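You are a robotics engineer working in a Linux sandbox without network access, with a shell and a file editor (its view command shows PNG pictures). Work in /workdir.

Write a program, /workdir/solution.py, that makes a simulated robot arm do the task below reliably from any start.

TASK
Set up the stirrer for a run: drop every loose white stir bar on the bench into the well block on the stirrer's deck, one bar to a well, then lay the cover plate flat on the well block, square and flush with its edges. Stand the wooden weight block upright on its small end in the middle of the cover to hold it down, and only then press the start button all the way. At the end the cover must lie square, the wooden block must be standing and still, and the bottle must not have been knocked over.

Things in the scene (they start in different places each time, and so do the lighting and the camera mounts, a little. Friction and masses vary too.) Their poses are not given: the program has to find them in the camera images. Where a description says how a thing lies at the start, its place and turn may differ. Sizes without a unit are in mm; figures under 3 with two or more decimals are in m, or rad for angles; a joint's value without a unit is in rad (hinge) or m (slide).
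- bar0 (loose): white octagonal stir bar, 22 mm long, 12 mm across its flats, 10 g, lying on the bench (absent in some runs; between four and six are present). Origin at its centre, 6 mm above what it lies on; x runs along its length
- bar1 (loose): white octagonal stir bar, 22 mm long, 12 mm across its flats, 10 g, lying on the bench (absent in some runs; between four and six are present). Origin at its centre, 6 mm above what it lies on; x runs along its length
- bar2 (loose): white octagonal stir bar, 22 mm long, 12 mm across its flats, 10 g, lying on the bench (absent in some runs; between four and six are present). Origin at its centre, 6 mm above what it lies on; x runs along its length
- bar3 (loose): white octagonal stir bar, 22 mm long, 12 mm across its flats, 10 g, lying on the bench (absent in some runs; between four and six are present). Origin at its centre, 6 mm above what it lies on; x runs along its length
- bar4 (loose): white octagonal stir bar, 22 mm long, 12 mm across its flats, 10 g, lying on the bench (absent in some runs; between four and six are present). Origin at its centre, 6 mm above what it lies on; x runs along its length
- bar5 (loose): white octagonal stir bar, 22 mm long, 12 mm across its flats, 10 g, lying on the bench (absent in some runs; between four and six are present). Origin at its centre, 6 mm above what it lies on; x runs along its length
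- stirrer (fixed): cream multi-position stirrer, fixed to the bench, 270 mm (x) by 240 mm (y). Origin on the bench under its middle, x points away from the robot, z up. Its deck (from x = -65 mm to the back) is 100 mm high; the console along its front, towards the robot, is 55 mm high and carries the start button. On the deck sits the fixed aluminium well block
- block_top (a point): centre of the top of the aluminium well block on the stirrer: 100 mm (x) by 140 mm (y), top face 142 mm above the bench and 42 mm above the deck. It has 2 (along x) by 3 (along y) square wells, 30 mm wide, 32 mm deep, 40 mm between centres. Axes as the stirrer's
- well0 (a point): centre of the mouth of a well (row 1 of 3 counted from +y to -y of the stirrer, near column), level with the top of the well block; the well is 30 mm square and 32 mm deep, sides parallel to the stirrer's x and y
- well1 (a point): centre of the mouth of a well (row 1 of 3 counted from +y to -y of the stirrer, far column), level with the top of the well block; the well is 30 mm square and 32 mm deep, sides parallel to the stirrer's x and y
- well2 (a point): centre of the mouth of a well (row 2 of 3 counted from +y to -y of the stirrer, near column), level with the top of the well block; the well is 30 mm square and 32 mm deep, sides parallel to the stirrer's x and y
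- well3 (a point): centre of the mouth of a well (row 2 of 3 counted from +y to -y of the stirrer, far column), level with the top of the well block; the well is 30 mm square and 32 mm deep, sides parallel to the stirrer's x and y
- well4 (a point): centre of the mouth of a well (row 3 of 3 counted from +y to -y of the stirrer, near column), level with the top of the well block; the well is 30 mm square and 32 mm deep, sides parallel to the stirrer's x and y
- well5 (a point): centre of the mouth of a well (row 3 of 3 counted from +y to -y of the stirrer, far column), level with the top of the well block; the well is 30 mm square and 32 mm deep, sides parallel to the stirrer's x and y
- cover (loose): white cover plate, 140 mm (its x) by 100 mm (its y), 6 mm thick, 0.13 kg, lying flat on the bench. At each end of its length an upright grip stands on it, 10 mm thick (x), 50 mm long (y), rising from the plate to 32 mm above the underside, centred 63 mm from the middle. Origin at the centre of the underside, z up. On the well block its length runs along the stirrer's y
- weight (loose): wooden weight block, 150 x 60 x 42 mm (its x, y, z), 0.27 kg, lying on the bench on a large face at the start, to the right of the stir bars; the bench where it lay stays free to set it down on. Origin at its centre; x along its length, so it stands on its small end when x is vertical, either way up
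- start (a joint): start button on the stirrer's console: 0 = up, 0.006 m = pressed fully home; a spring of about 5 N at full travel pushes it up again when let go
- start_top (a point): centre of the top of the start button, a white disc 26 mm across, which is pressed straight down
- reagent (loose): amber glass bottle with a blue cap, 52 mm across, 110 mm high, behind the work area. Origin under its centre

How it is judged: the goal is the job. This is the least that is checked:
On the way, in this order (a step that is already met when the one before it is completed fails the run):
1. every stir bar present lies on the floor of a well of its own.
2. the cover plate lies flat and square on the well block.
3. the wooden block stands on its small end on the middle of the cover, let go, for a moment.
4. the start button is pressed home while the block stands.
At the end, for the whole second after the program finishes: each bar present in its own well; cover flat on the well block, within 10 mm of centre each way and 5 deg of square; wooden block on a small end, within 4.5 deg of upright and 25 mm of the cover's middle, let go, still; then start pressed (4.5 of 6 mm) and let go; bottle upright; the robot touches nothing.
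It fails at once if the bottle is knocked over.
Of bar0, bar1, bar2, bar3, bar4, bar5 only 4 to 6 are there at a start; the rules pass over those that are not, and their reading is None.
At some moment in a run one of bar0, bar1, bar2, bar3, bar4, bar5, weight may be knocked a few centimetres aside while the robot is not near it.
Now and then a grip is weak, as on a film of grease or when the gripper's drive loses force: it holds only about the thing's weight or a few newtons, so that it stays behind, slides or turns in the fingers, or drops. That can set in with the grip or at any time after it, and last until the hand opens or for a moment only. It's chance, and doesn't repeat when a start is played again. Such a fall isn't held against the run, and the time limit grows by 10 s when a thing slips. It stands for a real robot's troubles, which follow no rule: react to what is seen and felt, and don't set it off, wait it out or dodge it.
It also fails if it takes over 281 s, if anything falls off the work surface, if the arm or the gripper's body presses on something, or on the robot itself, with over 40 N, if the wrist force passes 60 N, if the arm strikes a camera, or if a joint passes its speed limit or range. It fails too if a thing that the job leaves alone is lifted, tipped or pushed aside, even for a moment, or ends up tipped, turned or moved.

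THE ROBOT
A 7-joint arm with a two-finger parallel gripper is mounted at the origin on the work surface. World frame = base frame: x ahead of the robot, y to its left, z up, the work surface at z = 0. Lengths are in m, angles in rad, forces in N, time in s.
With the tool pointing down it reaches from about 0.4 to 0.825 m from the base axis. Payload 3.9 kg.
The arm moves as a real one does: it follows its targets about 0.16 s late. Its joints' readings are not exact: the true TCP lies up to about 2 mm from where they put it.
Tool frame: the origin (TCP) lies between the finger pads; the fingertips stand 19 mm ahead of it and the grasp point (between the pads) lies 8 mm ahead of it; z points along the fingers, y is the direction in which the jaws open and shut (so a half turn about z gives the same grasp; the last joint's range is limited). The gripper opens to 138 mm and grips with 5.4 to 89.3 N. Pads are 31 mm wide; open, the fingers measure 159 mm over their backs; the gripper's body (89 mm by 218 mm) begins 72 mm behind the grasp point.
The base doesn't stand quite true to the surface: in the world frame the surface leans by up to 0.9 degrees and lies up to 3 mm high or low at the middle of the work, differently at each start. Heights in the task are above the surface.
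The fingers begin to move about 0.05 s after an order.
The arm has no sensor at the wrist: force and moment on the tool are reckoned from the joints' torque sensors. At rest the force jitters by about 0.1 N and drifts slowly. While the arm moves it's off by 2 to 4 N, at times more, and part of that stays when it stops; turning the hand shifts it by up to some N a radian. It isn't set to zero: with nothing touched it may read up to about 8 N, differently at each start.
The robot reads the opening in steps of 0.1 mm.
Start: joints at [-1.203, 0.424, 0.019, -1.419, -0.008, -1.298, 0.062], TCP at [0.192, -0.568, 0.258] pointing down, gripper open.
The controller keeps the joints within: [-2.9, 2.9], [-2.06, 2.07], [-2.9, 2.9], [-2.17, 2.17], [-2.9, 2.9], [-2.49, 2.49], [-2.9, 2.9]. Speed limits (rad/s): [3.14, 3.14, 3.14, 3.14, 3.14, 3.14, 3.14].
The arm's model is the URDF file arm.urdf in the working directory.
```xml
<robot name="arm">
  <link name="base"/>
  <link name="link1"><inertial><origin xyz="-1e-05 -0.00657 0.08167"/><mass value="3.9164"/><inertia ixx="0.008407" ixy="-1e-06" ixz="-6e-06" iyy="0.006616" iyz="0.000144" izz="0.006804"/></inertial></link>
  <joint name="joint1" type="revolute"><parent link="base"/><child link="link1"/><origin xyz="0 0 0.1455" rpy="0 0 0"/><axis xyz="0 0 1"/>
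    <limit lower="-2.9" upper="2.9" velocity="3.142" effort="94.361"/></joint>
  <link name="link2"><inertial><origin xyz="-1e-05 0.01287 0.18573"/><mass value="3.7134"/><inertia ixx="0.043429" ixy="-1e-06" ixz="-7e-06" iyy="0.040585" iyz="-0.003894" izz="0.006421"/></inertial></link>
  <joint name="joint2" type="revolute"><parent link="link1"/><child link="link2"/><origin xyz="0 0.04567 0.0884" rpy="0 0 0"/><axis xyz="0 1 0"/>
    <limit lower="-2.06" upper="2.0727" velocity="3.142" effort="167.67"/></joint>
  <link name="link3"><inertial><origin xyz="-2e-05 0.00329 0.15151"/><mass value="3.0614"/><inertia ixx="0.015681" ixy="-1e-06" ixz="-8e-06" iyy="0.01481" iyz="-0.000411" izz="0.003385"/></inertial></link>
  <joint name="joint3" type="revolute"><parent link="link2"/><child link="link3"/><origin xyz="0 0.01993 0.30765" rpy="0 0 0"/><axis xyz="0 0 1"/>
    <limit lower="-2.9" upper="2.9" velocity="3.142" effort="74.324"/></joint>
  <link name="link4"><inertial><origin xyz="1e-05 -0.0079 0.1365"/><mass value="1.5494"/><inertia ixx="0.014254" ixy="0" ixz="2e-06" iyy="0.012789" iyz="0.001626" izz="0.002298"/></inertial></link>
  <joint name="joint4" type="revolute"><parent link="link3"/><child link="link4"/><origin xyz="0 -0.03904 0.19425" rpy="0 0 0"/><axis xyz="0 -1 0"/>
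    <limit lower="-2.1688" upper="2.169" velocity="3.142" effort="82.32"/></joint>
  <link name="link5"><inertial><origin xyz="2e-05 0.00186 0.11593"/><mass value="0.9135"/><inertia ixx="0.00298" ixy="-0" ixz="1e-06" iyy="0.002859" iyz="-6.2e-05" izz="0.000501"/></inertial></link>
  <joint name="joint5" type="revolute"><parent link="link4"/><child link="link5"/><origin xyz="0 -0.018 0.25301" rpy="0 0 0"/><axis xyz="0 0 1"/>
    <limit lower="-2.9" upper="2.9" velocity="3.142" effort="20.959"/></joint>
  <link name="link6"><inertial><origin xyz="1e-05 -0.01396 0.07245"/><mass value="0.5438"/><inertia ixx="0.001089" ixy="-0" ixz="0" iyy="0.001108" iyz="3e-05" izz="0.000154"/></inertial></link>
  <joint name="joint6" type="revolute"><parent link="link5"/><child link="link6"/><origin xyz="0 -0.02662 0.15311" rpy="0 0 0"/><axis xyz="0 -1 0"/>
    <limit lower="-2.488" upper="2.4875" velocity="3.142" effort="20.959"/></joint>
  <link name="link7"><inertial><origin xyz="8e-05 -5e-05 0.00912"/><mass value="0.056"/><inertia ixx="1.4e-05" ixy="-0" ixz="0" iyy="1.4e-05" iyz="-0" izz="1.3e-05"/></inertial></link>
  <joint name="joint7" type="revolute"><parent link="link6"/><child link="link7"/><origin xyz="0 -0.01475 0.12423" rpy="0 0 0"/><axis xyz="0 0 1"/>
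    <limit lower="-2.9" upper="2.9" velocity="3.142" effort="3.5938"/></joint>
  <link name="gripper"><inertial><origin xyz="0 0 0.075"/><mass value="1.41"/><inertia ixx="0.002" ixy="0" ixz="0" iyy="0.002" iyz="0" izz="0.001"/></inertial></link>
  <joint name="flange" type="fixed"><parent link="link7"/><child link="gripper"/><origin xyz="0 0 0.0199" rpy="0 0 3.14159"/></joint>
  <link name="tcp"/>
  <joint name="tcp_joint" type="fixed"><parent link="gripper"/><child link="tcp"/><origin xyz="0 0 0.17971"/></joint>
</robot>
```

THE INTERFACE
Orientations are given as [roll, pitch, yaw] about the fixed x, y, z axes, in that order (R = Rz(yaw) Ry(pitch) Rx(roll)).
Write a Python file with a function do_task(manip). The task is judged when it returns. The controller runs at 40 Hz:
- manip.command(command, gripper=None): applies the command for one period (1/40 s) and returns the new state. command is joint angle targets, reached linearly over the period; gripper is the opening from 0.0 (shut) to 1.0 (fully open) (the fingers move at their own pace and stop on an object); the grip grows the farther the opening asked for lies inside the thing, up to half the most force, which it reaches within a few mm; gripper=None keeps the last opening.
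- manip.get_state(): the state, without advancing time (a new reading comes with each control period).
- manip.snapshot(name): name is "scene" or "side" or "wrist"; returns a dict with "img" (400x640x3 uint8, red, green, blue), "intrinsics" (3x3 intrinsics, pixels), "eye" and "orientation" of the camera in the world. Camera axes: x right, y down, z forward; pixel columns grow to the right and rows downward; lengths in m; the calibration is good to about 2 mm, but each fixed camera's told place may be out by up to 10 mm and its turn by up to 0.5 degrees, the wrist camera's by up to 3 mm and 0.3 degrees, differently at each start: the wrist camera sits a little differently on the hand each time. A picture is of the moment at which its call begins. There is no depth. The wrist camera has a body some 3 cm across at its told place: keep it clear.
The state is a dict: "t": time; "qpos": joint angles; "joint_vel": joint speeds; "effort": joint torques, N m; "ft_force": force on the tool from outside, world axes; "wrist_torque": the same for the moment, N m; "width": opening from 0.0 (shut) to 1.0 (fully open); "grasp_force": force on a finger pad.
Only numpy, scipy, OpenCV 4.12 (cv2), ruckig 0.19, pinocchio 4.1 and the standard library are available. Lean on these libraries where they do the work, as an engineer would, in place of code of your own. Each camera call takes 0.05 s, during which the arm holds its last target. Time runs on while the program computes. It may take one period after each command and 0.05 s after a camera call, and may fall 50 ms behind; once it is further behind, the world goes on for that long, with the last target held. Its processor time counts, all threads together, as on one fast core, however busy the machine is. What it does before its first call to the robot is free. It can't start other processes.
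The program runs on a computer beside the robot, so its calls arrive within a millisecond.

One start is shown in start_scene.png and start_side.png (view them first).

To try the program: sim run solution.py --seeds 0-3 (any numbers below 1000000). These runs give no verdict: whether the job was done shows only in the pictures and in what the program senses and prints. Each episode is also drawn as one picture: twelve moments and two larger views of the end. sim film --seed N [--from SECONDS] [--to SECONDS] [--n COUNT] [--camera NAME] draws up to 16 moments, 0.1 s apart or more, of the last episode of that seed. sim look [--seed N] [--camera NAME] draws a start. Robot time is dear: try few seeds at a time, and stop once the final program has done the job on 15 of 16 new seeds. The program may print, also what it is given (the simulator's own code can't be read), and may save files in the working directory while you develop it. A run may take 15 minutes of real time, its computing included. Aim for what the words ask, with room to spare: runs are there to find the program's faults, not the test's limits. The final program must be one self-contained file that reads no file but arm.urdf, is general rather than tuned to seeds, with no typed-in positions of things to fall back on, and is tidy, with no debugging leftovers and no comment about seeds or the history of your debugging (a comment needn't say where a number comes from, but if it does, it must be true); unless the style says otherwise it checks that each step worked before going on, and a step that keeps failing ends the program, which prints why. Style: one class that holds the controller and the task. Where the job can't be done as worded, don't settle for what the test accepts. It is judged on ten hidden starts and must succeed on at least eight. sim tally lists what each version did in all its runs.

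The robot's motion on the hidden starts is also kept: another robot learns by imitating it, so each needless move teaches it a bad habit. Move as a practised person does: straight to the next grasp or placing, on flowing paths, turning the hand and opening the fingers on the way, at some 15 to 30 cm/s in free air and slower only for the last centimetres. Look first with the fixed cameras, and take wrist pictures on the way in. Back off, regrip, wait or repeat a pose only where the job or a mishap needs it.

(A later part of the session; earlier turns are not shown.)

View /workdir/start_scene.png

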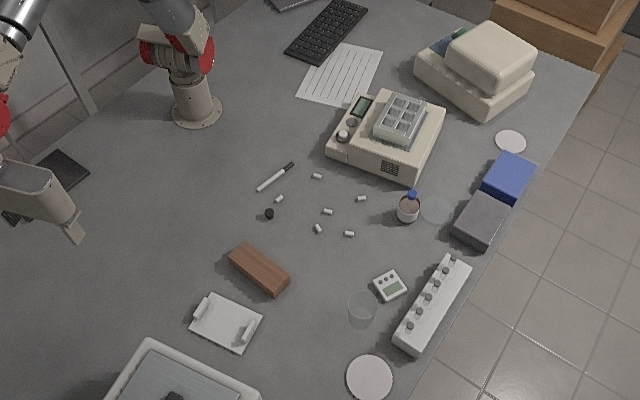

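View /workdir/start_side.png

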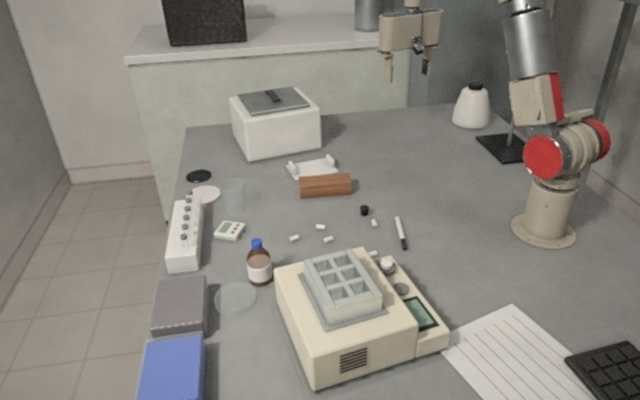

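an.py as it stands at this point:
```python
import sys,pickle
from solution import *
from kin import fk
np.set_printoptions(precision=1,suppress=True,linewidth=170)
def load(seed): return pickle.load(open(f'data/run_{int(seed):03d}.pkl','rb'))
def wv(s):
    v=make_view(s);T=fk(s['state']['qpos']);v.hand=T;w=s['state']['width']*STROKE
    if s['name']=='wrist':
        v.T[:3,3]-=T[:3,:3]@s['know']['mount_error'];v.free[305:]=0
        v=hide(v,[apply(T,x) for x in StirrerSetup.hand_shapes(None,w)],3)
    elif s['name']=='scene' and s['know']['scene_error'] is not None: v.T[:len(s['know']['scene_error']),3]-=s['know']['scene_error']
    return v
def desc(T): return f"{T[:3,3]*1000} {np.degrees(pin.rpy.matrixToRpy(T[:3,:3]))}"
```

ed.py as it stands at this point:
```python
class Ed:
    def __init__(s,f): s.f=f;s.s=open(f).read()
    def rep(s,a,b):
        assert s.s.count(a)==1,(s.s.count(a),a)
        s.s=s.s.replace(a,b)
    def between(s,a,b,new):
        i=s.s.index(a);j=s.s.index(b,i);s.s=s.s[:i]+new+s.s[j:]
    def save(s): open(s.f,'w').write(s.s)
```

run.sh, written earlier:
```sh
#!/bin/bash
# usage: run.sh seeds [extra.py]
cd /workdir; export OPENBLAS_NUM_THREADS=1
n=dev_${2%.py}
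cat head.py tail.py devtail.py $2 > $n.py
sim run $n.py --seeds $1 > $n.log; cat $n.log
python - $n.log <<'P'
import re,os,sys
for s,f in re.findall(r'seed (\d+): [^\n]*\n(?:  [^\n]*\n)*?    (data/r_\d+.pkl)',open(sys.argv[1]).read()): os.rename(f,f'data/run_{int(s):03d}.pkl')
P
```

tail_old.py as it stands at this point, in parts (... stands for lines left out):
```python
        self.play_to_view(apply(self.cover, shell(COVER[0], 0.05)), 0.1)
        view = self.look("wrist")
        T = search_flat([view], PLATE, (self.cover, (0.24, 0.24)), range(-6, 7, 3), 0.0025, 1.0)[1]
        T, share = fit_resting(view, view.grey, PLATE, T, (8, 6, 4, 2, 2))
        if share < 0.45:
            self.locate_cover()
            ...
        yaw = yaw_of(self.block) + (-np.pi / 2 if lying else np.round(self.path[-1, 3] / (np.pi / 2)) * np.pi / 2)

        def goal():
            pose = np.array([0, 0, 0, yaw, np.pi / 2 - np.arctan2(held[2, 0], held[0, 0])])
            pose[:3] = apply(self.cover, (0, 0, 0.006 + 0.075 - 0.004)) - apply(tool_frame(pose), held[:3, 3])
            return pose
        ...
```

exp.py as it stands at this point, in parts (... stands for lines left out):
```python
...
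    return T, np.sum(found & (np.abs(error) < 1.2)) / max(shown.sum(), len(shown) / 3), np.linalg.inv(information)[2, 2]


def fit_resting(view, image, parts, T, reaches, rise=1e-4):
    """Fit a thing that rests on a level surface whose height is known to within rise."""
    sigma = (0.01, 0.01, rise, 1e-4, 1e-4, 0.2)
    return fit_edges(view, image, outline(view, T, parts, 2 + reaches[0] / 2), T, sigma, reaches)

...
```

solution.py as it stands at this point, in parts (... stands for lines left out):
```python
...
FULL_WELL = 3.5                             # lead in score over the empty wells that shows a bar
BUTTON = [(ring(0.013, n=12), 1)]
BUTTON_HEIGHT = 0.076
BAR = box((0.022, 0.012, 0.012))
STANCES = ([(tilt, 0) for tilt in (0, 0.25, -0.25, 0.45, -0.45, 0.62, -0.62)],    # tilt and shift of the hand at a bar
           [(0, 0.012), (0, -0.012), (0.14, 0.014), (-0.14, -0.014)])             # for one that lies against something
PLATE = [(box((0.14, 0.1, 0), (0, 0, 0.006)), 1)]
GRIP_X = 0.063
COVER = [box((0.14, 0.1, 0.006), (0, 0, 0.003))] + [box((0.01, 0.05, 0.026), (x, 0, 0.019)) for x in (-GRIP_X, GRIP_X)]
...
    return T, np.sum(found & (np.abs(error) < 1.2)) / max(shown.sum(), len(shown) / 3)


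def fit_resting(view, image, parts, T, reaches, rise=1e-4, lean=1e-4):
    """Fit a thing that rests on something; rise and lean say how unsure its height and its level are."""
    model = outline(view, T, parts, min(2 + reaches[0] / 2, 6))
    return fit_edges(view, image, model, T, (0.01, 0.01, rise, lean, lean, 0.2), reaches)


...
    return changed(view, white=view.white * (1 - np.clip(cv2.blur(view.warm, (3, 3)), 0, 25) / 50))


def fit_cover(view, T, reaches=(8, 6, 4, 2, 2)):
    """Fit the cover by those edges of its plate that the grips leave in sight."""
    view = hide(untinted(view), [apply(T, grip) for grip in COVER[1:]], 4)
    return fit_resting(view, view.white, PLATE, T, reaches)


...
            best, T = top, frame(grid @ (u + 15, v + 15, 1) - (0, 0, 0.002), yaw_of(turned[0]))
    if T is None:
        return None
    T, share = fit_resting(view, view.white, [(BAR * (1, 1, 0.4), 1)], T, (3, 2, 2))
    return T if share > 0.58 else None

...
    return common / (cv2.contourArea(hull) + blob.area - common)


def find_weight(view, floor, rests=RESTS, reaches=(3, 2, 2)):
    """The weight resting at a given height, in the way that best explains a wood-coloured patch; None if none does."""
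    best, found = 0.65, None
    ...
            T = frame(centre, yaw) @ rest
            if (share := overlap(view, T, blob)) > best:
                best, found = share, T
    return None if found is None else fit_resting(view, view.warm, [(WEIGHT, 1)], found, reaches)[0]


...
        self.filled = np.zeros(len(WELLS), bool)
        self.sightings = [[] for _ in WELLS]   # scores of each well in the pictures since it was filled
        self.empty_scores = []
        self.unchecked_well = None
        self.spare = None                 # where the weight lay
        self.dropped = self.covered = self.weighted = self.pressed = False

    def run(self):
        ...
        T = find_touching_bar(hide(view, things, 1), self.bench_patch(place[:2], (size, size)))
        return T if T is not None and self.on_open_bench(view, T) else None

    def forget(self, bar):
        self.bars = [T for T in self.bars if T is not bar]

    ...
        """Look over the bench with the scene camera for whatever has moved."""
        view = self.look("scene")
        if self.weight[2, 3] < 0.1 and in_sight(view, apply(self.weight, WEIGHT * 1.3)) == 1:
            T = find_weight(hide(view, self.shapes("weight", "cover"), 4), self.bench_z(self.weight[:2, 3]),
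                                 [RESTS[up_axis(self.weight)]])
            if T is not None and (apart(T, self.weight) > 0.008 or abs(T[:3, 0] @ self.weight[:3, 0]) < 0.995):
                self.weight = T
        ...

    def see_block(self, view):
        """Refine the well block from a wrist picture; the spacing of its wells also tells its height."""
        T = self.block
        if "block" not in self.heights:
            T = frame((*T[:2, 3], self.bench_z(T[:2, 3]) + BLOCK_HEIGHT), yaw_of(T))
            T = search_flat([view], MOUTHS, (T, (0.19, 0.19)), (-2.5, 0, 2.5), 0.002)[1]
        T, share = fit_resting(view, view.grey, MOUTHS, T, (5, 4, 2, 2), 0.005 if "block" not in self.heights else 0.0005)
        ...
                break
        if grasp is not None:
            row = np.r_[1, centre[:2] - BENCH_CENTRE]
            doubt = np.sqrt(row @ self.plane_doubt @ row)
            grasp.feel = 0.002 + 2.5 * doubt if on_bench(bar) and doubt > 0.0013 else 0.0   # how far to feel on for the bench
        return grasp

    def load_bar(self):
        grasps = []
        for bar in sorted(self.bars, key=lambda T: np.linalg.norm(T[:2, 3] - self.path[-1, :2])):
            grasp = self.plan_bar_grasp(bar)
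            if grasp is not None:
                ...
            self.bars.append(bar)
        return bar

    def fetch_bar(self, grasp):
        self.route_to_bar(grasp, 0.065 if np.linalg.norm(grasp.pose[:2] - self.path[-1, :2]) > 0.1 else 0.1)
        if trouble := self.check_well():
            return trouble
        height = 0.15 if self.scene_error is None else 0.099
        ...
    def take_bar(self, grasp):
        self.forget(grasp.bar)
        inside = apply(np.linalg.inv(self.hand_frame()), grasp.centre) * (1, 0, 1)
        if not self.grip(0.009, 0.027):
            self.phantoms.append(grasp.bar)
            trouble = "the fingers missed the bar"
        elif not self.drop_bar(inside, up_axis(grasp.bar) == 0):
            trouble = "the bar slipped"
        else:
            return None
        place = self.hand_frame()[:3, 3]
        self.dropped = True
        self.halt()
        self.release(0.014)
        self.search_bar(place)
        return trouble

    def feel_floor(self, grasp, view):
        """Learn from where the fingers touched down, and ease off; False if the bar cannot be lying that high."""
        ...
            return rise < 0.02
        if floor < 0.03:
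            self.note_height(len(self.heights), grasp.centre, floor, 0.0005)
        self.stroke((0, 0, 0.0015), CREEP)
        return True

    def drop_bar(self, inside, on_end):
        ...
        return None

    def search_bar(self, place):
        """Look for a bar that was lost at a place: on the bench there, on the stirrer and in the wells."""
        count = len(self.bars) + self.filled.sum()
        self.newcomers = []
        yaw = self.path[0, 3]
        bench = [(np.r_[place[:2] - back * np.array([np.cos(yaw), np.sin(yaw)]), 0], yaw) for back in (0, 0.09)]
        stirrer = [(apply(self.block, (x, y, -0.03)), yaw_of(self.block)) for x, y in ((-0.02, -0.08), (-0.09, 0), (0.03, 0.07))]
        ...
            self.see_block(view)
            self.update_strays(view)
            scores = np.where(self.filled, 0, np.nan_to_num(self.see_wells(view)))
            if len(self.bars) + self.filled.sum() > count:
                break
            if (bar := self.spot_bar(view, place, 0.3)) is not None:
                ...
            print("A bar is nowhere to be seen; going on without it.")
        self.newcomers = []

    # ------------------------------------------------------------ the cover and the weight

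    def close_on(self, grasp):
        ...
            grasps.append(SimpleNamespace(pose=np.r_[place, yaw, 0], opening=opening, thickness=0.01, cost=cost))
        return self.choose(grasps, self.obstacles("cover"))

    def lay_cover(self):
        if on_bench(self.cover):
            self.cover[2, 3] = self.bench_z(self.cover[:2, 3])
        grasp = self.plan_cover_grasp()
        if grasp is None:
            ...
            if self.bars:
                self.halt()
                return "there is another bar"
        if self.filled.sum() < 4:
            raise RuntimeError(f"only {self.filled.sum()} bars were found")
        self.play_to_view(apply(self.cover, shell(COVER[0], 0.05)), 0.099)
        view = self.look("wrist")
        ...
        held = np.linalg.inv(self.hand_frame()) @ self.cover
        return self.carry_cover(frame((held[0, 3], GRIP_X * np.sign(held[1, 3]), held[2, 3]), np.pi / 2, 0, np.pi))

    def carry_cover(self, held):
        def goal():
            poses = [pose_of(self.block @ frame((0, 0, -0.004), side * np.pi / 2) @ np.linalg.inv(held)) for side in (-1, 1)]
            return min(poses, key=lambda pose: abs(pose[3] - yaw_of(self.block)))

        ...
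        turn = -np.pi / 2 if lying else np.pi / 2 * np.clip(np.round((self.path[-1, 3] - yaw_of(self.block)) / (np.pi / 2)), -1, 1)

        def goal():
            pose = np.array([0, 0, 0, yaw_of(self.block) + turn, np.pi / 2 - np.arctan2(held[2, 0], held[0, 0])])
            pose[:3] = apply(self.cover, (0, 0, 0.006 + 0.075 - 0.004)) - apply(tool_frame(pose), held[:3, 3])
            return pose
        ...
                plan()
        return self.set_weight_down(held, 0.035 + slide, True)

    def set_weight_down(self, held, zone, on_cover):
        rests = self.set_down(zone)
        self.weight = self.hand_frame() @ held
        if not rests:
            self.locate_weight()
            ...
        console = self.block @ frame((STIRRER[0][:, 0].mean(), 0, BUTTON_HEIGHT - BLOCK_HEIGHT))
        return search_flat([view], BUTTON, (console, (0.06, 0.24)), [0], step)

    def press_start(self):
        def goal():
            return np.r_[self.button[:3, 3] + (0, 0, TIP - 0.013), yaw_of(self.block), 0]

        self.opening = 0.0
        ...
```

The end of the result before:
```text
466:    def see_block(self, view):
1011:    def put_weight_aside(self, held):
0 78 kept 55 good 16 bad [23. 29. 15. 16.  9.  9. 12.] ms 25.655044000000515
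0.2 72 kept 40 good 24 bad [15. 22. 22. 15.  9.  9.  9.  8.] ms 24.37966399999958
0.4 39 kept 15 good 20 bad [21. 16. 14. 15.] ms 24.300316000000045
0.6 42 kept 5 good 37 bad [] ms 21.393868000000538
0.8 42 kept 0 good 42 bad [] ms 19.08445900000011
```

```bash
cd /workdir && ./run.sh 122,124
```

```text
seed 122: ran (50.86 s, 0.46 s of it while the program computed)
  peaks (forces smoothed over 0.04 s; joint_speed as a share of its limit): {'wrist_N': 16.21, 'joint_speed': 0.45}
  printed:
    49.0 s, press_start: the weight does not stand on the middle of the cover
    Traceback (most recent call last):
      File "/workdir/dev_.py", line 1675, in do_task
        job.run()
        ~~~~~~~^^
      File "/workdir/dev_.py", line 587, in run
        while step := self.next_step():
                      ~~~~~~~~~~~~~~^^
      File "/workdir/dev_.py", line 598, in next_step
        raise RuntimeError("the weight has fallen behind the stirrer")
    RuntimeError: the weight has fallen behind the stirrer
    
    plane [-0.0007 -0.0004 -0.0016] 2 filled 4 [14.2, 9.6, 13.4, 14.0, 0.0, 0.0]
    weak [] slow [(9.3, 'fetch_bar', 66, 0, 26), (14.3, 'watch_bench', 64, 0, 23), (20.4, 'watch_bench', 67, 0, 25), (47.6, 'locate_weight', 108, 0, 2)]
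    data/r_1799225794662937372.pkl
seed 124: ran (52.3 s, 0.4 s of it while the program computed)
  peaks (forces smoothed over 0.04 s; joint_speed as a share of its limit): {'wrist_N': 33.27, 'joint_speed': 0.4}
  printed:
    Done after 50.5 s.
    plane [-0.0017 -0.0132  0.0036] 3 filled 4 [15.2, 16.4, 15.4, 18.3, 0.0, 0.0]
    weak [] slow [(29.0, 'watch_bench', 64, 0, 3)]
    data/r_1799225780341043008.pkl
seed 122 drawn, picture: /workdir/pics/film_74_122.png
seed 124 drawn, picture: /workdir/pics/film_74_124.png
2 run
```

View /workdir/pics/film_74_124.png

```bash
cd /workdir && export OPENBLAS_NUM_THREADS=1; cat > b41.py <<'E'
from an import *
r=load(sys.argv[1]);c=r['cmd']
F=np.array([x[2]['ft_force'] for x in c]);t=np.array([x[2]['t'] for x in c]);F0=np.median(F,0)
for i in np.flatnonzero(np.linalg.norm(F-F0,axis=1)>14): print(round(t[i],2),F[i]-F0,fk(c[i][2]['qpos'])[:3,3]*1000,c[i][3][:3]*1000,np.degrees(c[i][3][3:]),round(c[i][2]['width']*138),round(c[i][2]['grasp_force']))
E
python b41.py 124; sim film --seed 122 --from 43 --to 50 --n 12 --camera side
```

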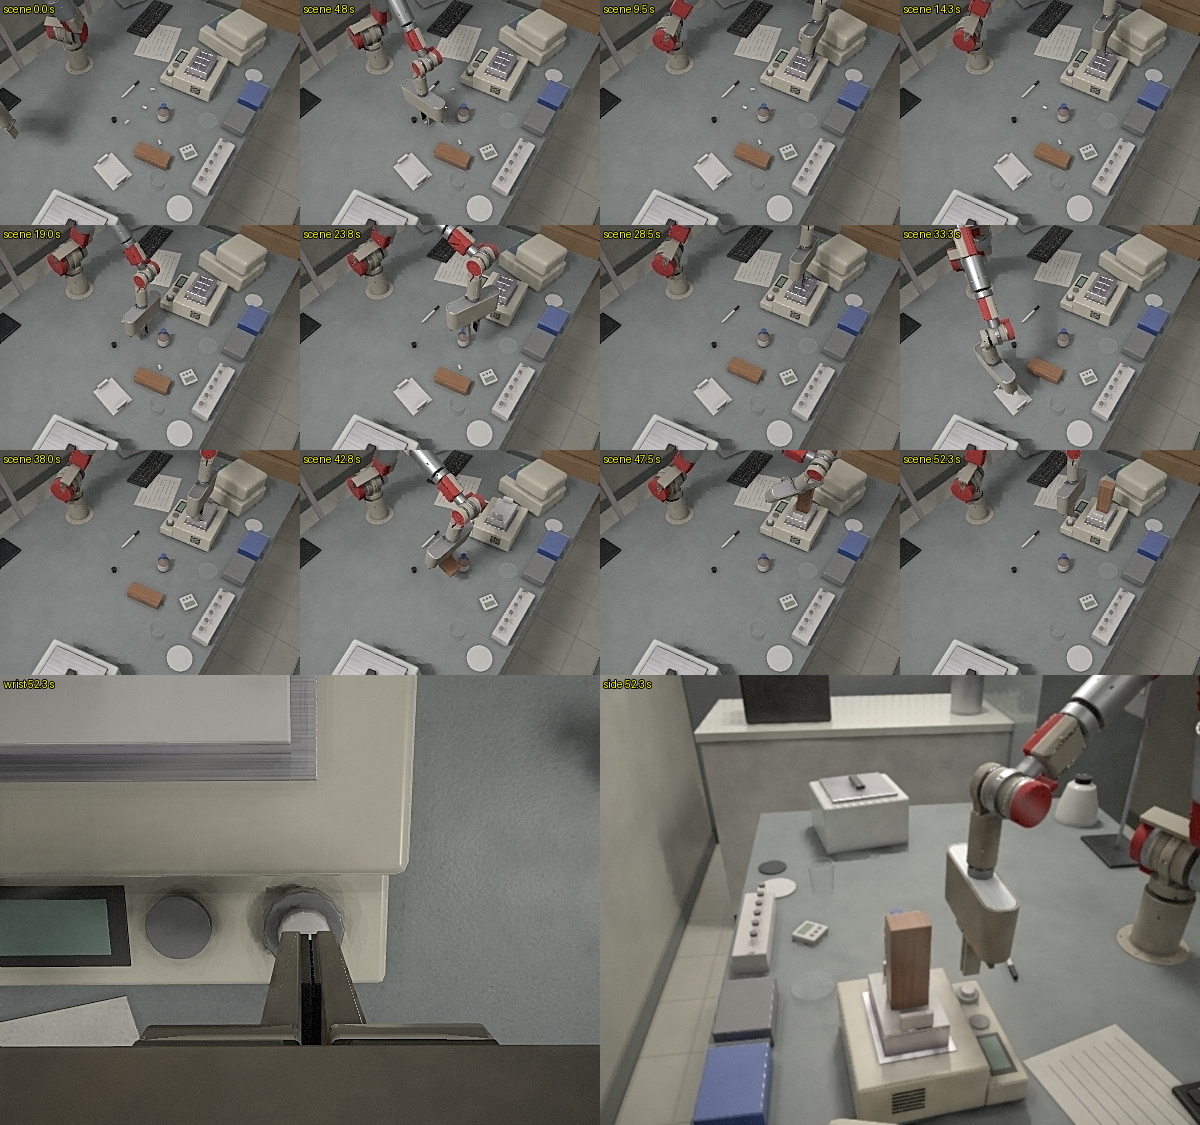

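```text
5.45 [-1.7 -0.4 13.9] [ 451.6 -160.1   18.6] [ 451.3 -160.    18.7] [-95.1   0. ] 31 7
5.48 [-2.4  0.1 19.8] [ 451.7 -160.1   18.5] [ 451.3 -160.    18.7] [-95.1   0. ] 31 11
5.5 [-6.1 -0.7 28.4] [ 450.8 -160.    18.4] [ 451.3 -160.    18.9] [-95.1   0. ] 29 14
5.52 [-9.6  2.5 27.3] [ 448.9 -159.9   18.4] [ 451.3 -160.    19.1] [-95.1   0. ] 25 13
5.55 [-12.9   4.3  35.7] [ 446.6 -159.7   18.3] [ 451.3 -160.    19.4] [-95.1   0. ] 20 18
5.58 [-8.6  2.9 24.4] [ 446.5 -160.2   18.3] [ 451.3 -160.    19.7] [-95.1   0. ] 14 13
5.6 [-9.4  3.2 33.5] [ 446.6 -160.5   18.3] [ 451.3 -160.    19.9] [-95.1   0. ] 12 49
5.62 [-8.6  0.6 28.2] [ 446.6 -160.4   18.3] [ 451.3 -160.    20.1] [-95.1   0. ] 12 47
5.65 [-8.4  0.5 26.5] [ 446.6 -160.4   18.3] [ 451.3 -160.    20.2] [-95.1   0. ] 12 48
5.68 [-7.6  1.6 29.8] [ 446.6 -160.5   18.3] [ 451.3 -160.    20.2] [-95.1   0. ] 12 49
5.7 [-6.6  1.  25.7] [ 446.6 -160.4   18.3] [ 451.3 -160.    20.4] [-95.1   0. ] 12 48
5.72 [-7.1 -0.3 25.1] [ 446.6 -160.4   18.3] [ 451.3 -160.    20.7] [-95.1   0. ] 12 47
5.75 [-6.8  1.2 25.4] [ 446.6 -160.5   18.3] [ 451.3 -160.    21.2] [-95.1   0. ] 12 47
5.78 [-6.5  0.2 23.2] [ 446.6 -160.4   18.3] [ 451.3 -160.    22. ] [-95.1   0. ] 12 47
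5.8 [-6.2  0.1 22.2] [ 446.6 -160.4   18.3] [ 451.3 -160.    23. ] [-95.1   0. ] 12 46
5.82 [-5.5  0.  20. ] [ 446.6 -160.4   18.3] [ 451.3 -160.    24.4] [-95.1   0. ] 12 46
5.85 [-5.2 -1.4 16.4] [ 446.6 -160.4   18.4] [ 451.3 -159.9   26.2] [-95.1   0. ] 11 45
49.55 [-2.9  1.6 14.2] [480.6 175.1  90.6] [480.8 173.8  90.3] [4.8 0. ] 0 6
49.58 [-3.4  1.7 17.3] [480.6 175.1  90.5] [480.8 173.8  90.3] [4.8 0. ] 0 8
49.6 [-3.5  1.2 18.6] [480.6 175.1  90.5] [480.8 173.8  90.3] [4.8 0. ] 0 9
49.62 [-3.4  1.1 16.8] [480.6 175.1  90.5] [480.8 173.8  90.3] [4.8 0. ] 0 8
49.65 [-3.2  1.1 17. ] [480.6 175.1  90.5] [480.8 173.8  90.4] [4.8 0. ] 0 8
49.68 [-4.   1.1 18. ] [480.6 175.1  90.5] [480.8 173.8  90.5] [4.8 0. ] 0 9
49.7 [-3.6  0.8 16.4] [480.6 175.1  90.5] [480.8 173.8  90.8] [4.8 0. ] 0 8
49.72 [-3.5  0.3 16.7] [480.6 175.1  90.5] [480.8 173.8  91.3] [4.8 0. ] 0 8
49.75 [-3.4  0.8 17.2] [480.6 175.1  90.5] [480.8 173.8  92.1] [4.8 0. ] 0 9
49.78 [-3.7  0.8 16.4] [480.6 175.1  90.5] [480.8 173.8  93.1] [4.8 0. ] 0 8
49.8 [-3.2  1.1 16.1] [480.6 175.1  90.5] [480.8 173.8  94.5] [4.8 0. ] 0 8
49.82 [-2.7  1.1 16.6] [480.6 175.1  90.5] [480.8 173.8  96.2] [4.8 0. ] 0 8
49.85 [-1.2  1.6 14.8] [480.5 175.1  90.5] [480.8 173.8  98.2] [4.8 0. ] 0 7
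picture: /workdir/pics/part_11_122.png
```

View /workdir/pics/part_11_122.png

```bash
cd /workdir && export OPENBLAS_NUM_THREADS=1; cat > b42.py <<'E'
from an import *
r=load(sys.argv[1]);c=r['cmd']
F=np.array([x[2]['ft_force'] for x in c]);t=np.array([x[2]['t'] for x in c]);F0=np.median(F,0)
for i in np.flatnonzero((t>float(sys.argv[2]))&(t<float(sys.argv[3]))): print(round(t[i],2),F[i]-F0,fk(c[i][2]['qpos'])[:3,3]*1000,c[i][3][:3]*1000,round(c[i][1]*138),round(c[i][2]['width']*138),round(c[i][2]['grasp_force'],1))
E
python b42.py 124 4.8 5.6; python - <<'E'
from an import *
for s in range(100,125):
    try: c=load(s)['cmd']
    except Exception: continue
    F=np.array([x[2]['ft_force'] for x in c]);F=np.linalg.norm(F-np.median(F,0),axis=1);i=F[:-120].argmax();print(s,round(F[i]),round(c[i][2]['t'],1),round(fk(c[i][2]['qpos'])[2,3]*1000),end=' | ')
E
```

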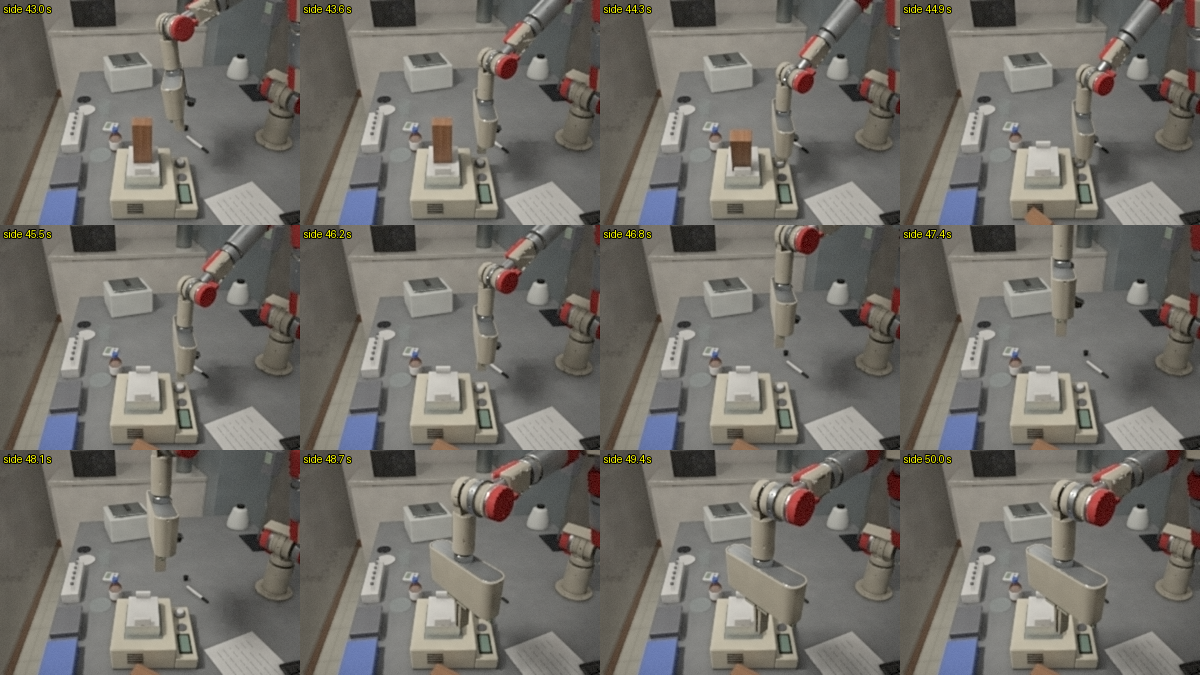

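```text
4.82 [ 0.7 -2.8 -0.7] [ 454.2 -158.6   36.8] [ 451.3 -160.    29.2] 31 31 0.0
4.85 [ 0.1 -2.6 -1. ] [ 454.  -158.6   35.5] [ 451.3 -160.    28.6] 31 31 0.0
4.88 [-0.3 -2.3 -2.5] [ 453.8 -158.6   34.4] [ 451.3 -160.    28. ] 31 31 0.0
4.9 [ 0.9 -1.2 -0.8] [ 453.6 -158.7   33.3] [ 451.3 -160.    27.4] 31 31 0.0
4.92 [ 1.9 -1.  -0.6] [ 453.4 -158.8   32.4] [ 451.3 -160.    26.7] 31 31 0.0
4.95 [ 0.8 -2.8 -1. ] [ 453.2 -158.9   31.5] [ 451.3 -160.    26.1] 31 31 0.0
4.97 [ 1.5 -4.7 -1.5] [ 453.  -159.    30.7] [ 451.3 -160.    25.5] 31 31 0.0
5.0 [ 0.7 -3.1 -1. ] [ 452.9 -159.    29.9] [ 451.3 -160.    24.9] 31 31 0.0
5.03 [ 0.6 -2.8 -1.1] [ 452.7 -159.1   29.1] [ 451.3 -160.    24.3] 31 31 0.0
5.05 [ 1.8 -2.2 -0. ] [ 452.6 -159.2   28.3] [ 451.3 -160.    23.7] 31 31 0.0
5.08 [ 2.2 -2.5 -0.5] [ 452.4 -159.3   27.6] [ 451.3 -160.    23.1] 31 31 0.0
5.1 [ 0.6 -2.5 -0.9] [ 452.3 -159.3   26.9] [ 451.3 -160.    22.4] 31 31 0.0
5.12 [ 1.4 -2.8 -1.6] [ 452.2 -159.4   26.2] [ 451.3 -160.    21.8] 31 31 0.0
5.15 [ 1.8 -3.4 -0.5] [ 452.1 -159.5   25.5] [ 451.3 -160.    21.2] 31 31 0.0
5.18 [ 1.9 -3.6 -0.2] [ 452.  -159.6   24.8] [ 451.3 -160.    20.6] 31 31 0.0
5.2 [ 1.2 -3.3  0.3] [ 451.9 -159.6   24.1] [ 451.3 -160.    20. ] 31 31 0.0
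5.22 [ 0.6 -2.7  0.8] [ 451.8 -159.7   23.4] [ 451.3 -160.    19.4] 31 31 0.0
5.25 [ 0.3 -2.4  0.8] [ 451.8 -159.7   22.8] [ 451.3 -160.    18.7] 31 31 0.0
5.28 [ 0.9 -3.   0.9] [ 451.7 -159.8   22.1] [ 451.3 -160.    18.1] 31 31 0.0
5.3 [-0.  -2.3 -1.1] [ 451.6 -159.8   21.5] [ 451.3 -160.    17.5] 31 31 0.0
5.32 [ 0.8 -2.8 -1.1] [ 451.6 -159.9   20.8] [ 451.3 -160.    16.9] 31 31 0.0
5.35 [ 1.1 -2.2 -1.1] [ 451.6 -159.9   20.2] [ 451.3 -160.    16.3] 31 31 0.0
5.38 [ 1.4 -1.9 -0.6] [ 451.5 -159.9   19.5] [ 451.3 -160.    15.7] 31 31 0.0
5.4 [ 0.5 -1.7 -1. ] [ 451.5 -160.    18.9] [ 451.3 -160.    15. ] 31 31 0.0
5.42 [-2.4  0.   6.8] [ 451.5 -160.    18.7] [ 451.3 -160.    14.4] 31 31 2.6
5.45 [-1.7 -0.4 13.9] [ 451.6 -160.1   18.6] [ 451.3 -160.    18.7] 2 31 7.0
5.48 [-2.4  0.1 19.8] [ 451.7 -160.1   18.5] [ 451.3 -160.    18.7] 2 31 10.7
5.5 [-6.1 -0.7 28.4] [ 450.8 -160.    18.4] [ 451.3 -160.    18.9] 2 29 13.6
5.52 [-9.6  2.5 27.3] [ 448.9 -159.9   18.4] [ 451.3 -160.    19.1] 2 25 12.7
5.55 [-12.9   4.3  35.7] [ 446.6 -159.7   18.3] [ 451.3 -160.    19.4] 2 20 17.8
5.58 [-8.6  2.9 24.4] [ 446.5 -160.2   18.3] [ 451.3 -160.    19.7] 2 14 12.6
100 15 4.8 18 | 101 18 5.2 15 | 102 33 4.7 16 | 103 31 4.5 15 | 104 23 31.6 16 | 105 32 4.3 22 | 106 20 4.4 17 | 107 14 24.5 21 | 108 27 3.9 19 | 109 33 3.7 21 | 110 16 4.8 18 | 111 15 43.7 173 | 112 15 37.7 169 | 113 32 3.9 21 | 114 17 3.8 17 | 115 21 3.6 19 | 116 16 3.6 20 | 117 35 3.5 18 | 118 24 3.9 17 | 119 15 3.9 17 | 120 21 3.9 17 | 121 18 3.8 18 | 122 21 3.5 19 | 123 29 10.8 22 | 124 38 5.5 18 |
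```

```bash
cd /workdir && cat > e1.py <<'E'
from ed import Ed
e=Ed('tail.py')
e.rep('''        self.stroke((0, 0, 0.0015), CREEP)
        return True''','''        self.path[:, 2] += 0.0018
        self.play(LAG - 1)
        return True''')
e.save()
E
python e1.py && cat head.py tail.py > solution.py; awk 'length>120{print FILENAME":"FNR": "$0}' head.py tail.py; python - <<'E'
import ast,re
src=open('/workdir/solution.py').read();t=ast.parse(src)
names=[n.name for n in ast.walk(t) if isinstance(n,ast.FunctionDef)]+[x.id for n in t.body if isinstance(n,ast.Assign) for x in ast.walk(n.targets[0]) if isinstance(x,ast.Name)]
names+=list(set(re.findall(r'self\.(\w+)',src)))
print([n for n in set(names) if len(re.findall(r'\b'+n+r'\b',src))<2])
E
```

```text
head.py:411:         third = np.maximum(np.minimum(steps[:2].min(0), steps[2:].max(0)), np.minimum(steps[:2].max(0), steps[2:].min(0)))
head.py:447:                 inner, outer = (np.median(sample(view.white, project(view, T[:3, 3] + ring(r)))) for r in (0.003, 0.017))
head.py:448:                 shape = BAR * (1, 1, 0.4) if up_axis(T) else np.vstack([ring(0.0065, z, 8)[:, ::-1] for z in (-0.015, 0.007)])
head.py:471:             scores[k] = np.percentile(100 * sample(edges, pixels)[shown], 92) + np.percentile(2 * sample(tint, pixels)[shown], 88)
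head.py:527:         return 3 * overlap(view, T, blob) + sum(max((overlap(v, T, b) for b in blobs), default=0) for v, blobs in others)
head.py:535:     fits = [fit_edges(view, view.warm, outline(view, T, [(WEIGHT, 1)], 6), T, [0.02] * 3 + [0.15] * 3, (16, 8, 4, 2, 2))[0]
tail.py:103:         joints = list(itertools.accumulate(poses[1:], lambda q, pose: self.solve(pose, q), initial=self.solve(poses[0], self.q, 5)))
tail.py:220:             return force.mean() - rest > (limit if stalled else limit + 8) or (empty and self.state["grasp_force"] > 0.8)
tail.py:393:             seen = [next((old for old in self.bars if apart(old, T) < 0.01), T) for T in seen if not near(T, self.phantoms, 0.006)]
tail.py:399:             gone = on_bench(old) and in_sight(view, apply(old, BAR * 2)) == 1 and (not close or apart(old, patch[0]) < 0.2)
tail.py:428:             for T in [self.block, self.button, self.bottle, self.cover, self.weight, self.spare] + self.beakers + self.bars:
tail.py:472:         T, share = fit_resting(view, view.grey, MOUTHS, T, (5, 4, 2, 2), 0.005 if "block" not in self.heights else 0.0005)
tail.py:526:             grasp.feel = 0.002 + 2.5 * doubt if on_bench(bar) and doubt > 0.0013 else 0.0   # how far to feel on for the bench
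tail.py:656:         turn = min((turn for turn in (0, np.pi / 2, -np.pi / 2) if self.reachable(goal(turn))), key=effort, default=None)
tail.py:702:         stirrer = [(apply(self.block, (x, y, -0.03)), yaw_of(self.block)) for x, y in ((-0.02, -0.08), (-0.09, 0), (0.03, 0.07))]
tail.py:741:         """Plan and start a carry. If the grip gives way early on, put the thing back and grip again; False if it is lost."""
tail.py:766:         """A wrist picture in the tool frame, and the frame of the held thing in it, if one of the guesses leads to it."""
tail.py:844:             poses = [pose_of(self.block @ frame((0, 0, -0.004), side * np.pi / 2) @ np.linalg.inv(held)) for side in (-1, 1)]
tail.py:916:         T, share = max((fit_resting(view, view.warm, [(WEIGHT, 1)], T, (24, 16, 8, 4, 2, 2)) for T in guesses if T is not None),
tail.py:939:         turn = -np.pi / 2 if lying else np.pi / 2 * np.clip(np.round((self.path[-1, 3] - yaw_of(self.block)) / (np.pi / 2)), -1, 1)
tail.py:958:             view, T = self.see_held("warm", [(WEIGHT, 1)], guesses, (0.003, 0.0005, 0.005, 0.002, 0.1, 0.002), (16, 8, 4, 2, 2))
tail.py:1002:         if self.grip(0.039, 0.075):   # wedged on its edge it is taken across the corners, and turns square once it is free
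tail.py:1014:         pose = np.r_[self.spare[:2, 3], 0, wrap(yaw_of(self.spare), np.pi), -wrap(np.arctan2(held[2, 0], held[0, 0]), np.pi / 2)]
['__init__', 'do_task']
```

```bash
cd /workdir && cat > e1.py <<'E'
from ed import Ed
e=Ed('head.py')
e.rep('''        third = np.maximum(np.minimum(steps[:2].min(0), steps[2:].max(0)), np.minimum(steps[:2].max(0), steps[2:].min(0)))
''','''        ends, sides = steps[:2], steps[2:]
        third = np.maximum(np.minimum(ends.min(0), sides.max(0)), np.minimum(ends.max(0), sides.min(0)))
''')
e.rep('''                inner, outer = (np.median(sample(view.white, project(view, T[:3, 3] + ring(r)))) for r in (0.003, 0.017))
                shape = BAR * (1, 1, 0.4) if up_axis(T) else np.vstack([ring(0.0065, z, 8)[:, ::-1] for z in (-0.015, 0.007)])
                if inner > 1.04 * outer:
''','''                inner, outer = (np.median(sample(view.white, project(view, T[:3, 3] + ring(radius))))
                                for radius in (0.003, 0.017))
                if inner > 1.04 * outer:
                    shape = BAR_LYING if up_axis(T) else BAR_ON_END
''')
e.rep('''[(BAR * (1, 1, 0.4), 1)]''','[(BAR_LYING, 1)]')
e.rep('''BAR = box((0.022, 0.012, 0.012))
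''','''BAR = box((0.022, 0.012, 0.012))
BAR_LYING = BAR * (1, 1, 0.4)               # shapes that give a bar's outline from above
BAR_ON_END = np.vstack([ring(0.0065, z, 8)[:, ::-1] for z in (-0.015, 0.007)])
''')
e.rep('''            scores[k] = np.percentile(100 * sample(edges, pixels)[shown], 92) + np.percentile(2 * sample(tint, pixels)[shown], 88)
''','''            sharp, warm = sample(edges, pixels)[shown], sample(tint, pixels)[shown]
            scores[k] = 100 * np.percentile(sharp, 92) + 2 * np.percentile(warm, 88)
''')
e.rep('''        return 3 * overlap(view, T, blob) + sum(max((overlap(v, T, b) for b in blobs), default=0) for v, blobs in others)
''','''        support = [max((overlap(other, T, patch) for patch in blobs), default=0) for other, blobs in others]
        return 3 * overlap(view, T, blob) + sum(support)
''')
e.rep('''    fits = [fit_edges(view, view.warm, outline(view, T, [(WEIGHT, 1)], 6), T, [0.02] * 3 + [0.15] * 3, (16, 8, 4, 2, 2))[0]
''','''    sigma = [0.02] * 3 + [0.15] * 3
    fits = [fit_edges(view, view.warm, outline(view, T, [(WEIGHT, 1)], 6), T, sigma, (16, 8, 4, 2, 2))[0]
''')
e.rep('''def find_weight(view, floor, rests=RESTS, reaches=(3, 2, 2)):''','''def find_weight(view, floor, rests=RESTS):''')
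e.rep('''[(WEIGHT, 1)], found, reaches)[0]''','''[(WEIGHT, 1)], found, (3, 2, 2))[0]''')
e.rep('''def fit_cover(view, T, reaches=(8, 6, 4, 2, 2)):''','def fit_cover(view, T):')
e.rep('''PLATE, T, reaches)''','PLATE, T, (8, 6, 4, 2, 2))')
e.rep('''def fit_resting(view, image, parts, T, reaches, rise=1e-4, lean=1e-4):
    """Fit a thing that rests on something; rise and lean say how unsure its height and its level are."""''','''def fit_resting(view, image, parts, T, reaches, rise=1e-4):
    """Fit a thing that rests on something level; rise says how unsure its height is."""''')
e.rep('(0.01, 0.01, rise, lean, lean, 0.2)','(0.01, 0.01, rise, 1e-4, 1e-4, 0.2)')
e.save()
e=Ed('tail.py')
e.rep('''        joints = list(itertools.accumulate(poses[1:], lambda q, pose: self.solve(pose, q), initial=self.solve(poses[0], self.q, 5)))
''','''        joints = [self.solve(poses[0], self.q, 5)]
        for pose in poses[1:]:
            joints.append(self.solve(pose, joints[-1]))
''')
e.rep('''            return force.mean() - rest > (limit if stalled else limit + 8) or (empty and self.state["grasp_force"] > 0.8)
''','''            pushed = force.mean() - rest > (limit if stalled else limit + 8)
            return pushed or (empty and self.state["grasp_force"] > 0.8)
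''')
e.rep('''for T in seen if not near(T, self.phantoms, 0.006)]''','''for T in seen
                    if not near(T, self.phantoms, 0.006)]''')
e.rep('''            gone = on_bench(old) and in_sight(view, apply(old, BAR * 2)) == 1 and (not close or apart(old, patch[0]) < 0.2)
''','''            searched = on_bench(old) and (not close or apart(old, patch[0]) < 0.2)
            gone = searched and in_sight(view, apply(old, BAR * 2)) == 1
''')
e.rep('''            for T in [self.block, self.button, self.bottle, self.cover, self.weight, self.spare] + self.beakers + self.bars:
''','''            things = [self.block, self.button, self.bottle, self.cover, self.weight, self.spare]
            for T in things + self.beakers + self.bars:
''')
e.rep('''        T = self.block
        if "block" not in self.heights:
''','''        T, first = self.block, "block" not in self.heights
        if first:
''')
e.rep('''0.005 if "block" not in self.heights else 0.0005)''','0.005 if first else 0.0005)')
e.rep('''            doubt = np.sqrt(row @ self.plane_doubt @ row)
            grasp.feel = 0.002 + 2.5 * doubt if on_bench(bar) and doubt > 0.0013 else 0.0   # how far to feel on for the bench
''','''            doubt = np.sqrt(row @ self.plane_doubt @ row)   # where the bench's height is unsure, the hand feels for it
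            grasp.feel = 0.002 + 2.5 * doubt if on_bench(bar) and doubt > 0.0013 else 0.0
''')
e.rep('''        turn = min((turn for turn in (0, np.pi / 2, -np.pi / 2) if self.reachable(goal(turn))), key=effort, default=None)
        if turn is None:
            raise RuntimeError("the well is out of reach")
''','''        turns = [turn for turn in (0, np.pi / 2, -np.pi / 2) if self.reachable(goal(turn))]
        if not turns:
            raise RuntimeError("the well is out of reach")
        turn = min(turns, key=effort)
''')
e.rep('''        stirrer = [(apply(self.block, (x, y, -0.03)), yaw_of(self.block)) for x, y in ((-0.02, -0.08), (-0.09, 0), (0.03, 0.07))]
''','''        stirrer = [(apply(self.block, (x, y, -0.03)), yaw_of(self.block))
                   for x, y in ((-0.02, -0.08), (-0.09, 0), (0.03, 0.07))]
''')
e.rep('''"""Plan and start a carry. If the grip gives way early on, put the thing back and grip again; False if it is lost."""''','''"""Plan and start a carry; if the grip gives early on, put the thing back and grip again. False if lost."""''')
e.rep('''"""A wrist picture in the tool frame, and the frame of the held thing in it, if one of the guesses leads to it."""''','''"""A wrist picture in the tool frame, and the held thing's frame in it, if one of the guesses leads to it."""''')
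e.rep('''            poses = [pose_of(self.block @ frame((0, 0, -0.004), side * np.pi / 2) @ np.linalg.inv(held)) for side in (-1, 1)]
''','''            poses = [pose_of(self.block @ frame((0, 0, -0.004), turn) @ np.linalg.inv(held))
                     for turn in (-np.pi / 2, np.pi / 2)]
''')
e.rep('''        T, share = max((fit_resting(view, view.warm, [(WEIGHT, 1)], T, (24, 16, 8, 4, 2, 2)) for T in guesses if T is not None),
                       key=lambda fit: fit[1])
''','''        fits = [fit_resting(view, view.warm, [(WEIGHT, 1)], T, (24, 16, 8, 4, 2, 2)) for T in guesses if T is not None]
        T, share = max(fits, key=lambda fit: fit[1])
''')
e.rep('''        turn = -np.pi / 2 if lying else np.pi / 2 * np.clip(np.round((self.path[-1, 3] - yaw_of(self.block)) / (np.pi / 2)), -1, 1)
''','''        quarters = -1 if lying else np.clip(np.round((self.path[-1, 3] - yaw_of(self.block)) / (np.pi / 2)), -1, 1)
        yaw = yaw_of(self.block) + quarters * np.pi / 2
''')
e.rep('''np.array([0, 0, 0, yaw_of(self.block) + turn, np.pi / 2 - np.arctan2''','np.array([0, 0, 0, yaw, np.pi / 2 - np.arctan2')
e.rep('''            view, T = self.see_held("warm", [(WEIGHT, 1)], guesses, (0.003, 0.0005, 0.005, 0.002, 0.1, 0.002), (16, 8, 4, 2, 2))
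''','''            sigma = (0.003, 0.0005, 0.005, 0.002, 0.1, 0.002)
            view, T = self.see_held("warm", [(WEIGHT, 1)], guesses, sigma, (16, 8, 4, 2, 2))
''')
e.rep('''# wedged on its edge it is taken across the corners, and turns square once it is free''','# if wedged on its edge, it is held by its corners and turns square once free')
e.rep('''        pose = np.r_[self.spare[:2, 3], 0, wrap(yaw_of(self.spare), np.pi), -wrap(np.arctan2(held[2, 0], held[0, 0]), np.pi / 2)]
''','''        tilt = -wrap(np.arctan2(held[2, 0], held[0, 0]), np.pi / 2)
        pose = np.r_[self.spare[:2, 3], 0, wrap(yaw_of(self.spare), np.pi), tilt]
''')
e.rep('''self.bench_z(self.weight[:2, 3]),
                                 [RESTS''','''self.bench_z(self.weight[:2, 3]),
                            [RESTS''')
# a bar that was in the hand and is not found again stops the job before the cover goes on
e.rep('''        self.unchecked_well = None
        self.spare''','''        self.unchecked_well = None
        self.bars_due = 4                 # the fewest bars that there can be
        self.spare''')
e.rep('''        if not self.grip(0.009, 0.027):
            self.phantoms.append(grasp.bar)
            trouble = "the fingers missed the bar"
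        elif not self.drop_bar(inside, up_axis(grasp.bar) == 0):
            trouble = "the bar slipped"
        else:
            return None
        place''','''        gripped = self.grip(0.009, 0.027)
        if not gripped:
            self.phantoms.append(grasp.bar)
        elif self.drop_bar(inside, up_axis(grasp.bar) == 0):
            return None
        place''')
e.rep('''        self.search_bar(place)
        return trouble
''','''        if not self.search_bar(place) and gripped:
            self.bars_due = max(self.bars_due, len(self.bars) + self.filled.sum() + 1)
        return "the bar slipped" if gripped else "the fingers missed the bar"
''')
e.rep('''        """Look for a bar that was lost at a place: on the bench there, on the stirrer and in the wells."""''','''        """Look for a bar lost at a place: on the bench there, on the stirrer and in the wells; True if it is found."""''')
e.between('''            if len(self.bars) + self.filled.sum() > count:''','''    # ------------------------------------------------------------ the cover and the weight''','''            if not found() and (bar := self.spot_bar(view, place, 0.3)) is not None:
                self.bars.append(bar)
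            if not found() and self.dropped and scores.max() > FULL_WELL * max(2 - k / 2, 1):
                self.filled[np.argmax(scores)] = True
            if found():
                break
        self.newcomers = []
        return found()

''')
e.rep('''        count = len(self.bars) + self.filled.sum()
        self.newcomers = []
''','''        def found():
            return self.count_bars() > count

        count = self.count_bars()
        self.newcomers = []
''')
e.rep('len(self.bars) + self.filled.sum() + 1)','self.count_bars() + 1)')
e.rep('''    def forget(self, bar):''','''    def count_bars(self):
        return len(self.bars) + self.filled.sum()

    def forget(self, bar):''')
e.rep('''        if self.filled.sum() < 4:
            raise RuntimeError(f"only {self.filled.sum()} bars were found")''','''        if self.filled.sum() < min(self.bars_due, len(WELLS)):
            raise RuntimeError(f"a bar is missing: only {self.filled.sum()} are in the wells")''')
e.rep('''    def carry_cover(self, held):
''','''    def carry_cover(self, held):
        """Lay the cover, held at the given frame in the hand, on the well block and see that it is flush."""
''')
e.rep('''    def lay_cover(self):
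''','''    def lay_cover(self):
        """Fetch the cover, making sure on the way that no bar is left on the bench."""
''')
e.rep('''    def load_bar(self):
''','''    def load_bar(self):
        """Put the nearest bar that leaves the hand room into a well."""
''')
e.rep('''    def fetch_bar(self, grasp):
''','''    def fetch_bar(self, grasp):
        """Approach a bar, steering by the wrist camera, and take it."""
''')
e.rep('''    def press_start(self):
''','''    def press_start(self):
        """Press the button with the shut fingers until it is felt to be home, once the weight is seen to stand."""
''')
e.rep('''    def set_weight_down(self, held, zone, on_cover):
''','''    def set_weight_down(self, held, zone, on_cover):
        """Let the weight go where the path ends, and draw the fingers straight back from it."""
''')
e.save()
E
python e1.py && cat head.py tail.py > solution.py; awk 'length>120{print FILENAME":"FNR": "$0}' head.py tail.py; grep -n "fit_cover(\|find_weight(\|fit_resting(" solution.py | cut -c1-170; export OPENBLAS_NUM_THREADS=1; for i in 0 1 2; do python fake.py $i 2>&1 | tail -3; done
```

```text
308:def fit_resting(view, image, parts, T, reaches, rise=1e-4):
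319:def fit_cover(view, T):
322:    return fit_resting(view, view.white, PLATE, T, (8, 6, 4, 2, 2))
328:    T, share = fit_cover(view, T)
420:    T, share = fit_resting(view, view.white, [(BAR_LYING, 1)], T, (3, 2, 2))
454:                    fits.append(fit_resting(view, view.grey, [(shape, 0)], T, (4, 3, 2)))
502:def find_weight(view, floor, rests=RESTS):
511:    return None if found is None else fit_resting(view, view.warm, [(WEIGHT, 1)], found, (3, 2, 2))[0]
521:    return fit_resting(view, view.warm, [(WEIGHT, 1)], T @ turn, (24, 16, 8, 4, 2))[0]
889:        self.block = fit_resting(scene, scene.grey, MOUTHS, T, (2, 2, 1))[0]
893:        self.cover, self.weight = self.find_cover(bare, self.bench_patch()), find_weight(bare, 0, RESTS[2:])
920:        T, share = fit_resting(view, view.grey, PLATE, T, (4, 3, 2, 1))
992:            T = find_weight(hide(view, self.shapes("weight", "cover"), 4), self.bench_z(self.weight[:2, 3]),
1027:        T, share = fit_resting(view, view.grey, MOUTHS, T, (5, 4, 2, 2), 0.005 if first else 0.0005)
1424:        T, share = fit_cover(view, self.cover)
1439:        bare = fit_resting(view, view.grey, MOUTHS, self.block, (2, 2))[1] > 0.7
1476:        guesses = [self.weight, find_weight(view, self.weight[2, 3] - rest[1], [rest])]
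1477:        fits = [fit_resting(view, view.warm, [(WEIGHT, 1)], T, (24, 16, 8, 4, 2, 2)) for T in guesses if T is not None]
1594:        options = [T for view in (scene, first) for floor in floors if (T := find_weight(view, floor)) is not None]
1620:        T = find_weight(view, self.cover[2, 3] + 0.006, RESTS[:1])
Done after 58.6 s.
    [1.  0.8 0.  1.4 1.2 1.9 2.5] [1.2  0.83 0.03 2.08 1.57 1.92 1.8 ]
q6 -0.57 dev 0
Done after 54.8 s.
    [1.  0.7 0.  1.6 1.  2.1 2.5] [1.2  0.94 0.03 2.11 1.38 1.98 1.98]
q6 -0.62 dev 2
Done after 53.8 s.
    [1.1 0.7 0.  1.4 1.1 1.9 2.1] [1.19 0.8  0.03 2.02 1.53 1.96 1.41]
q6 -0.38 dev 0
```

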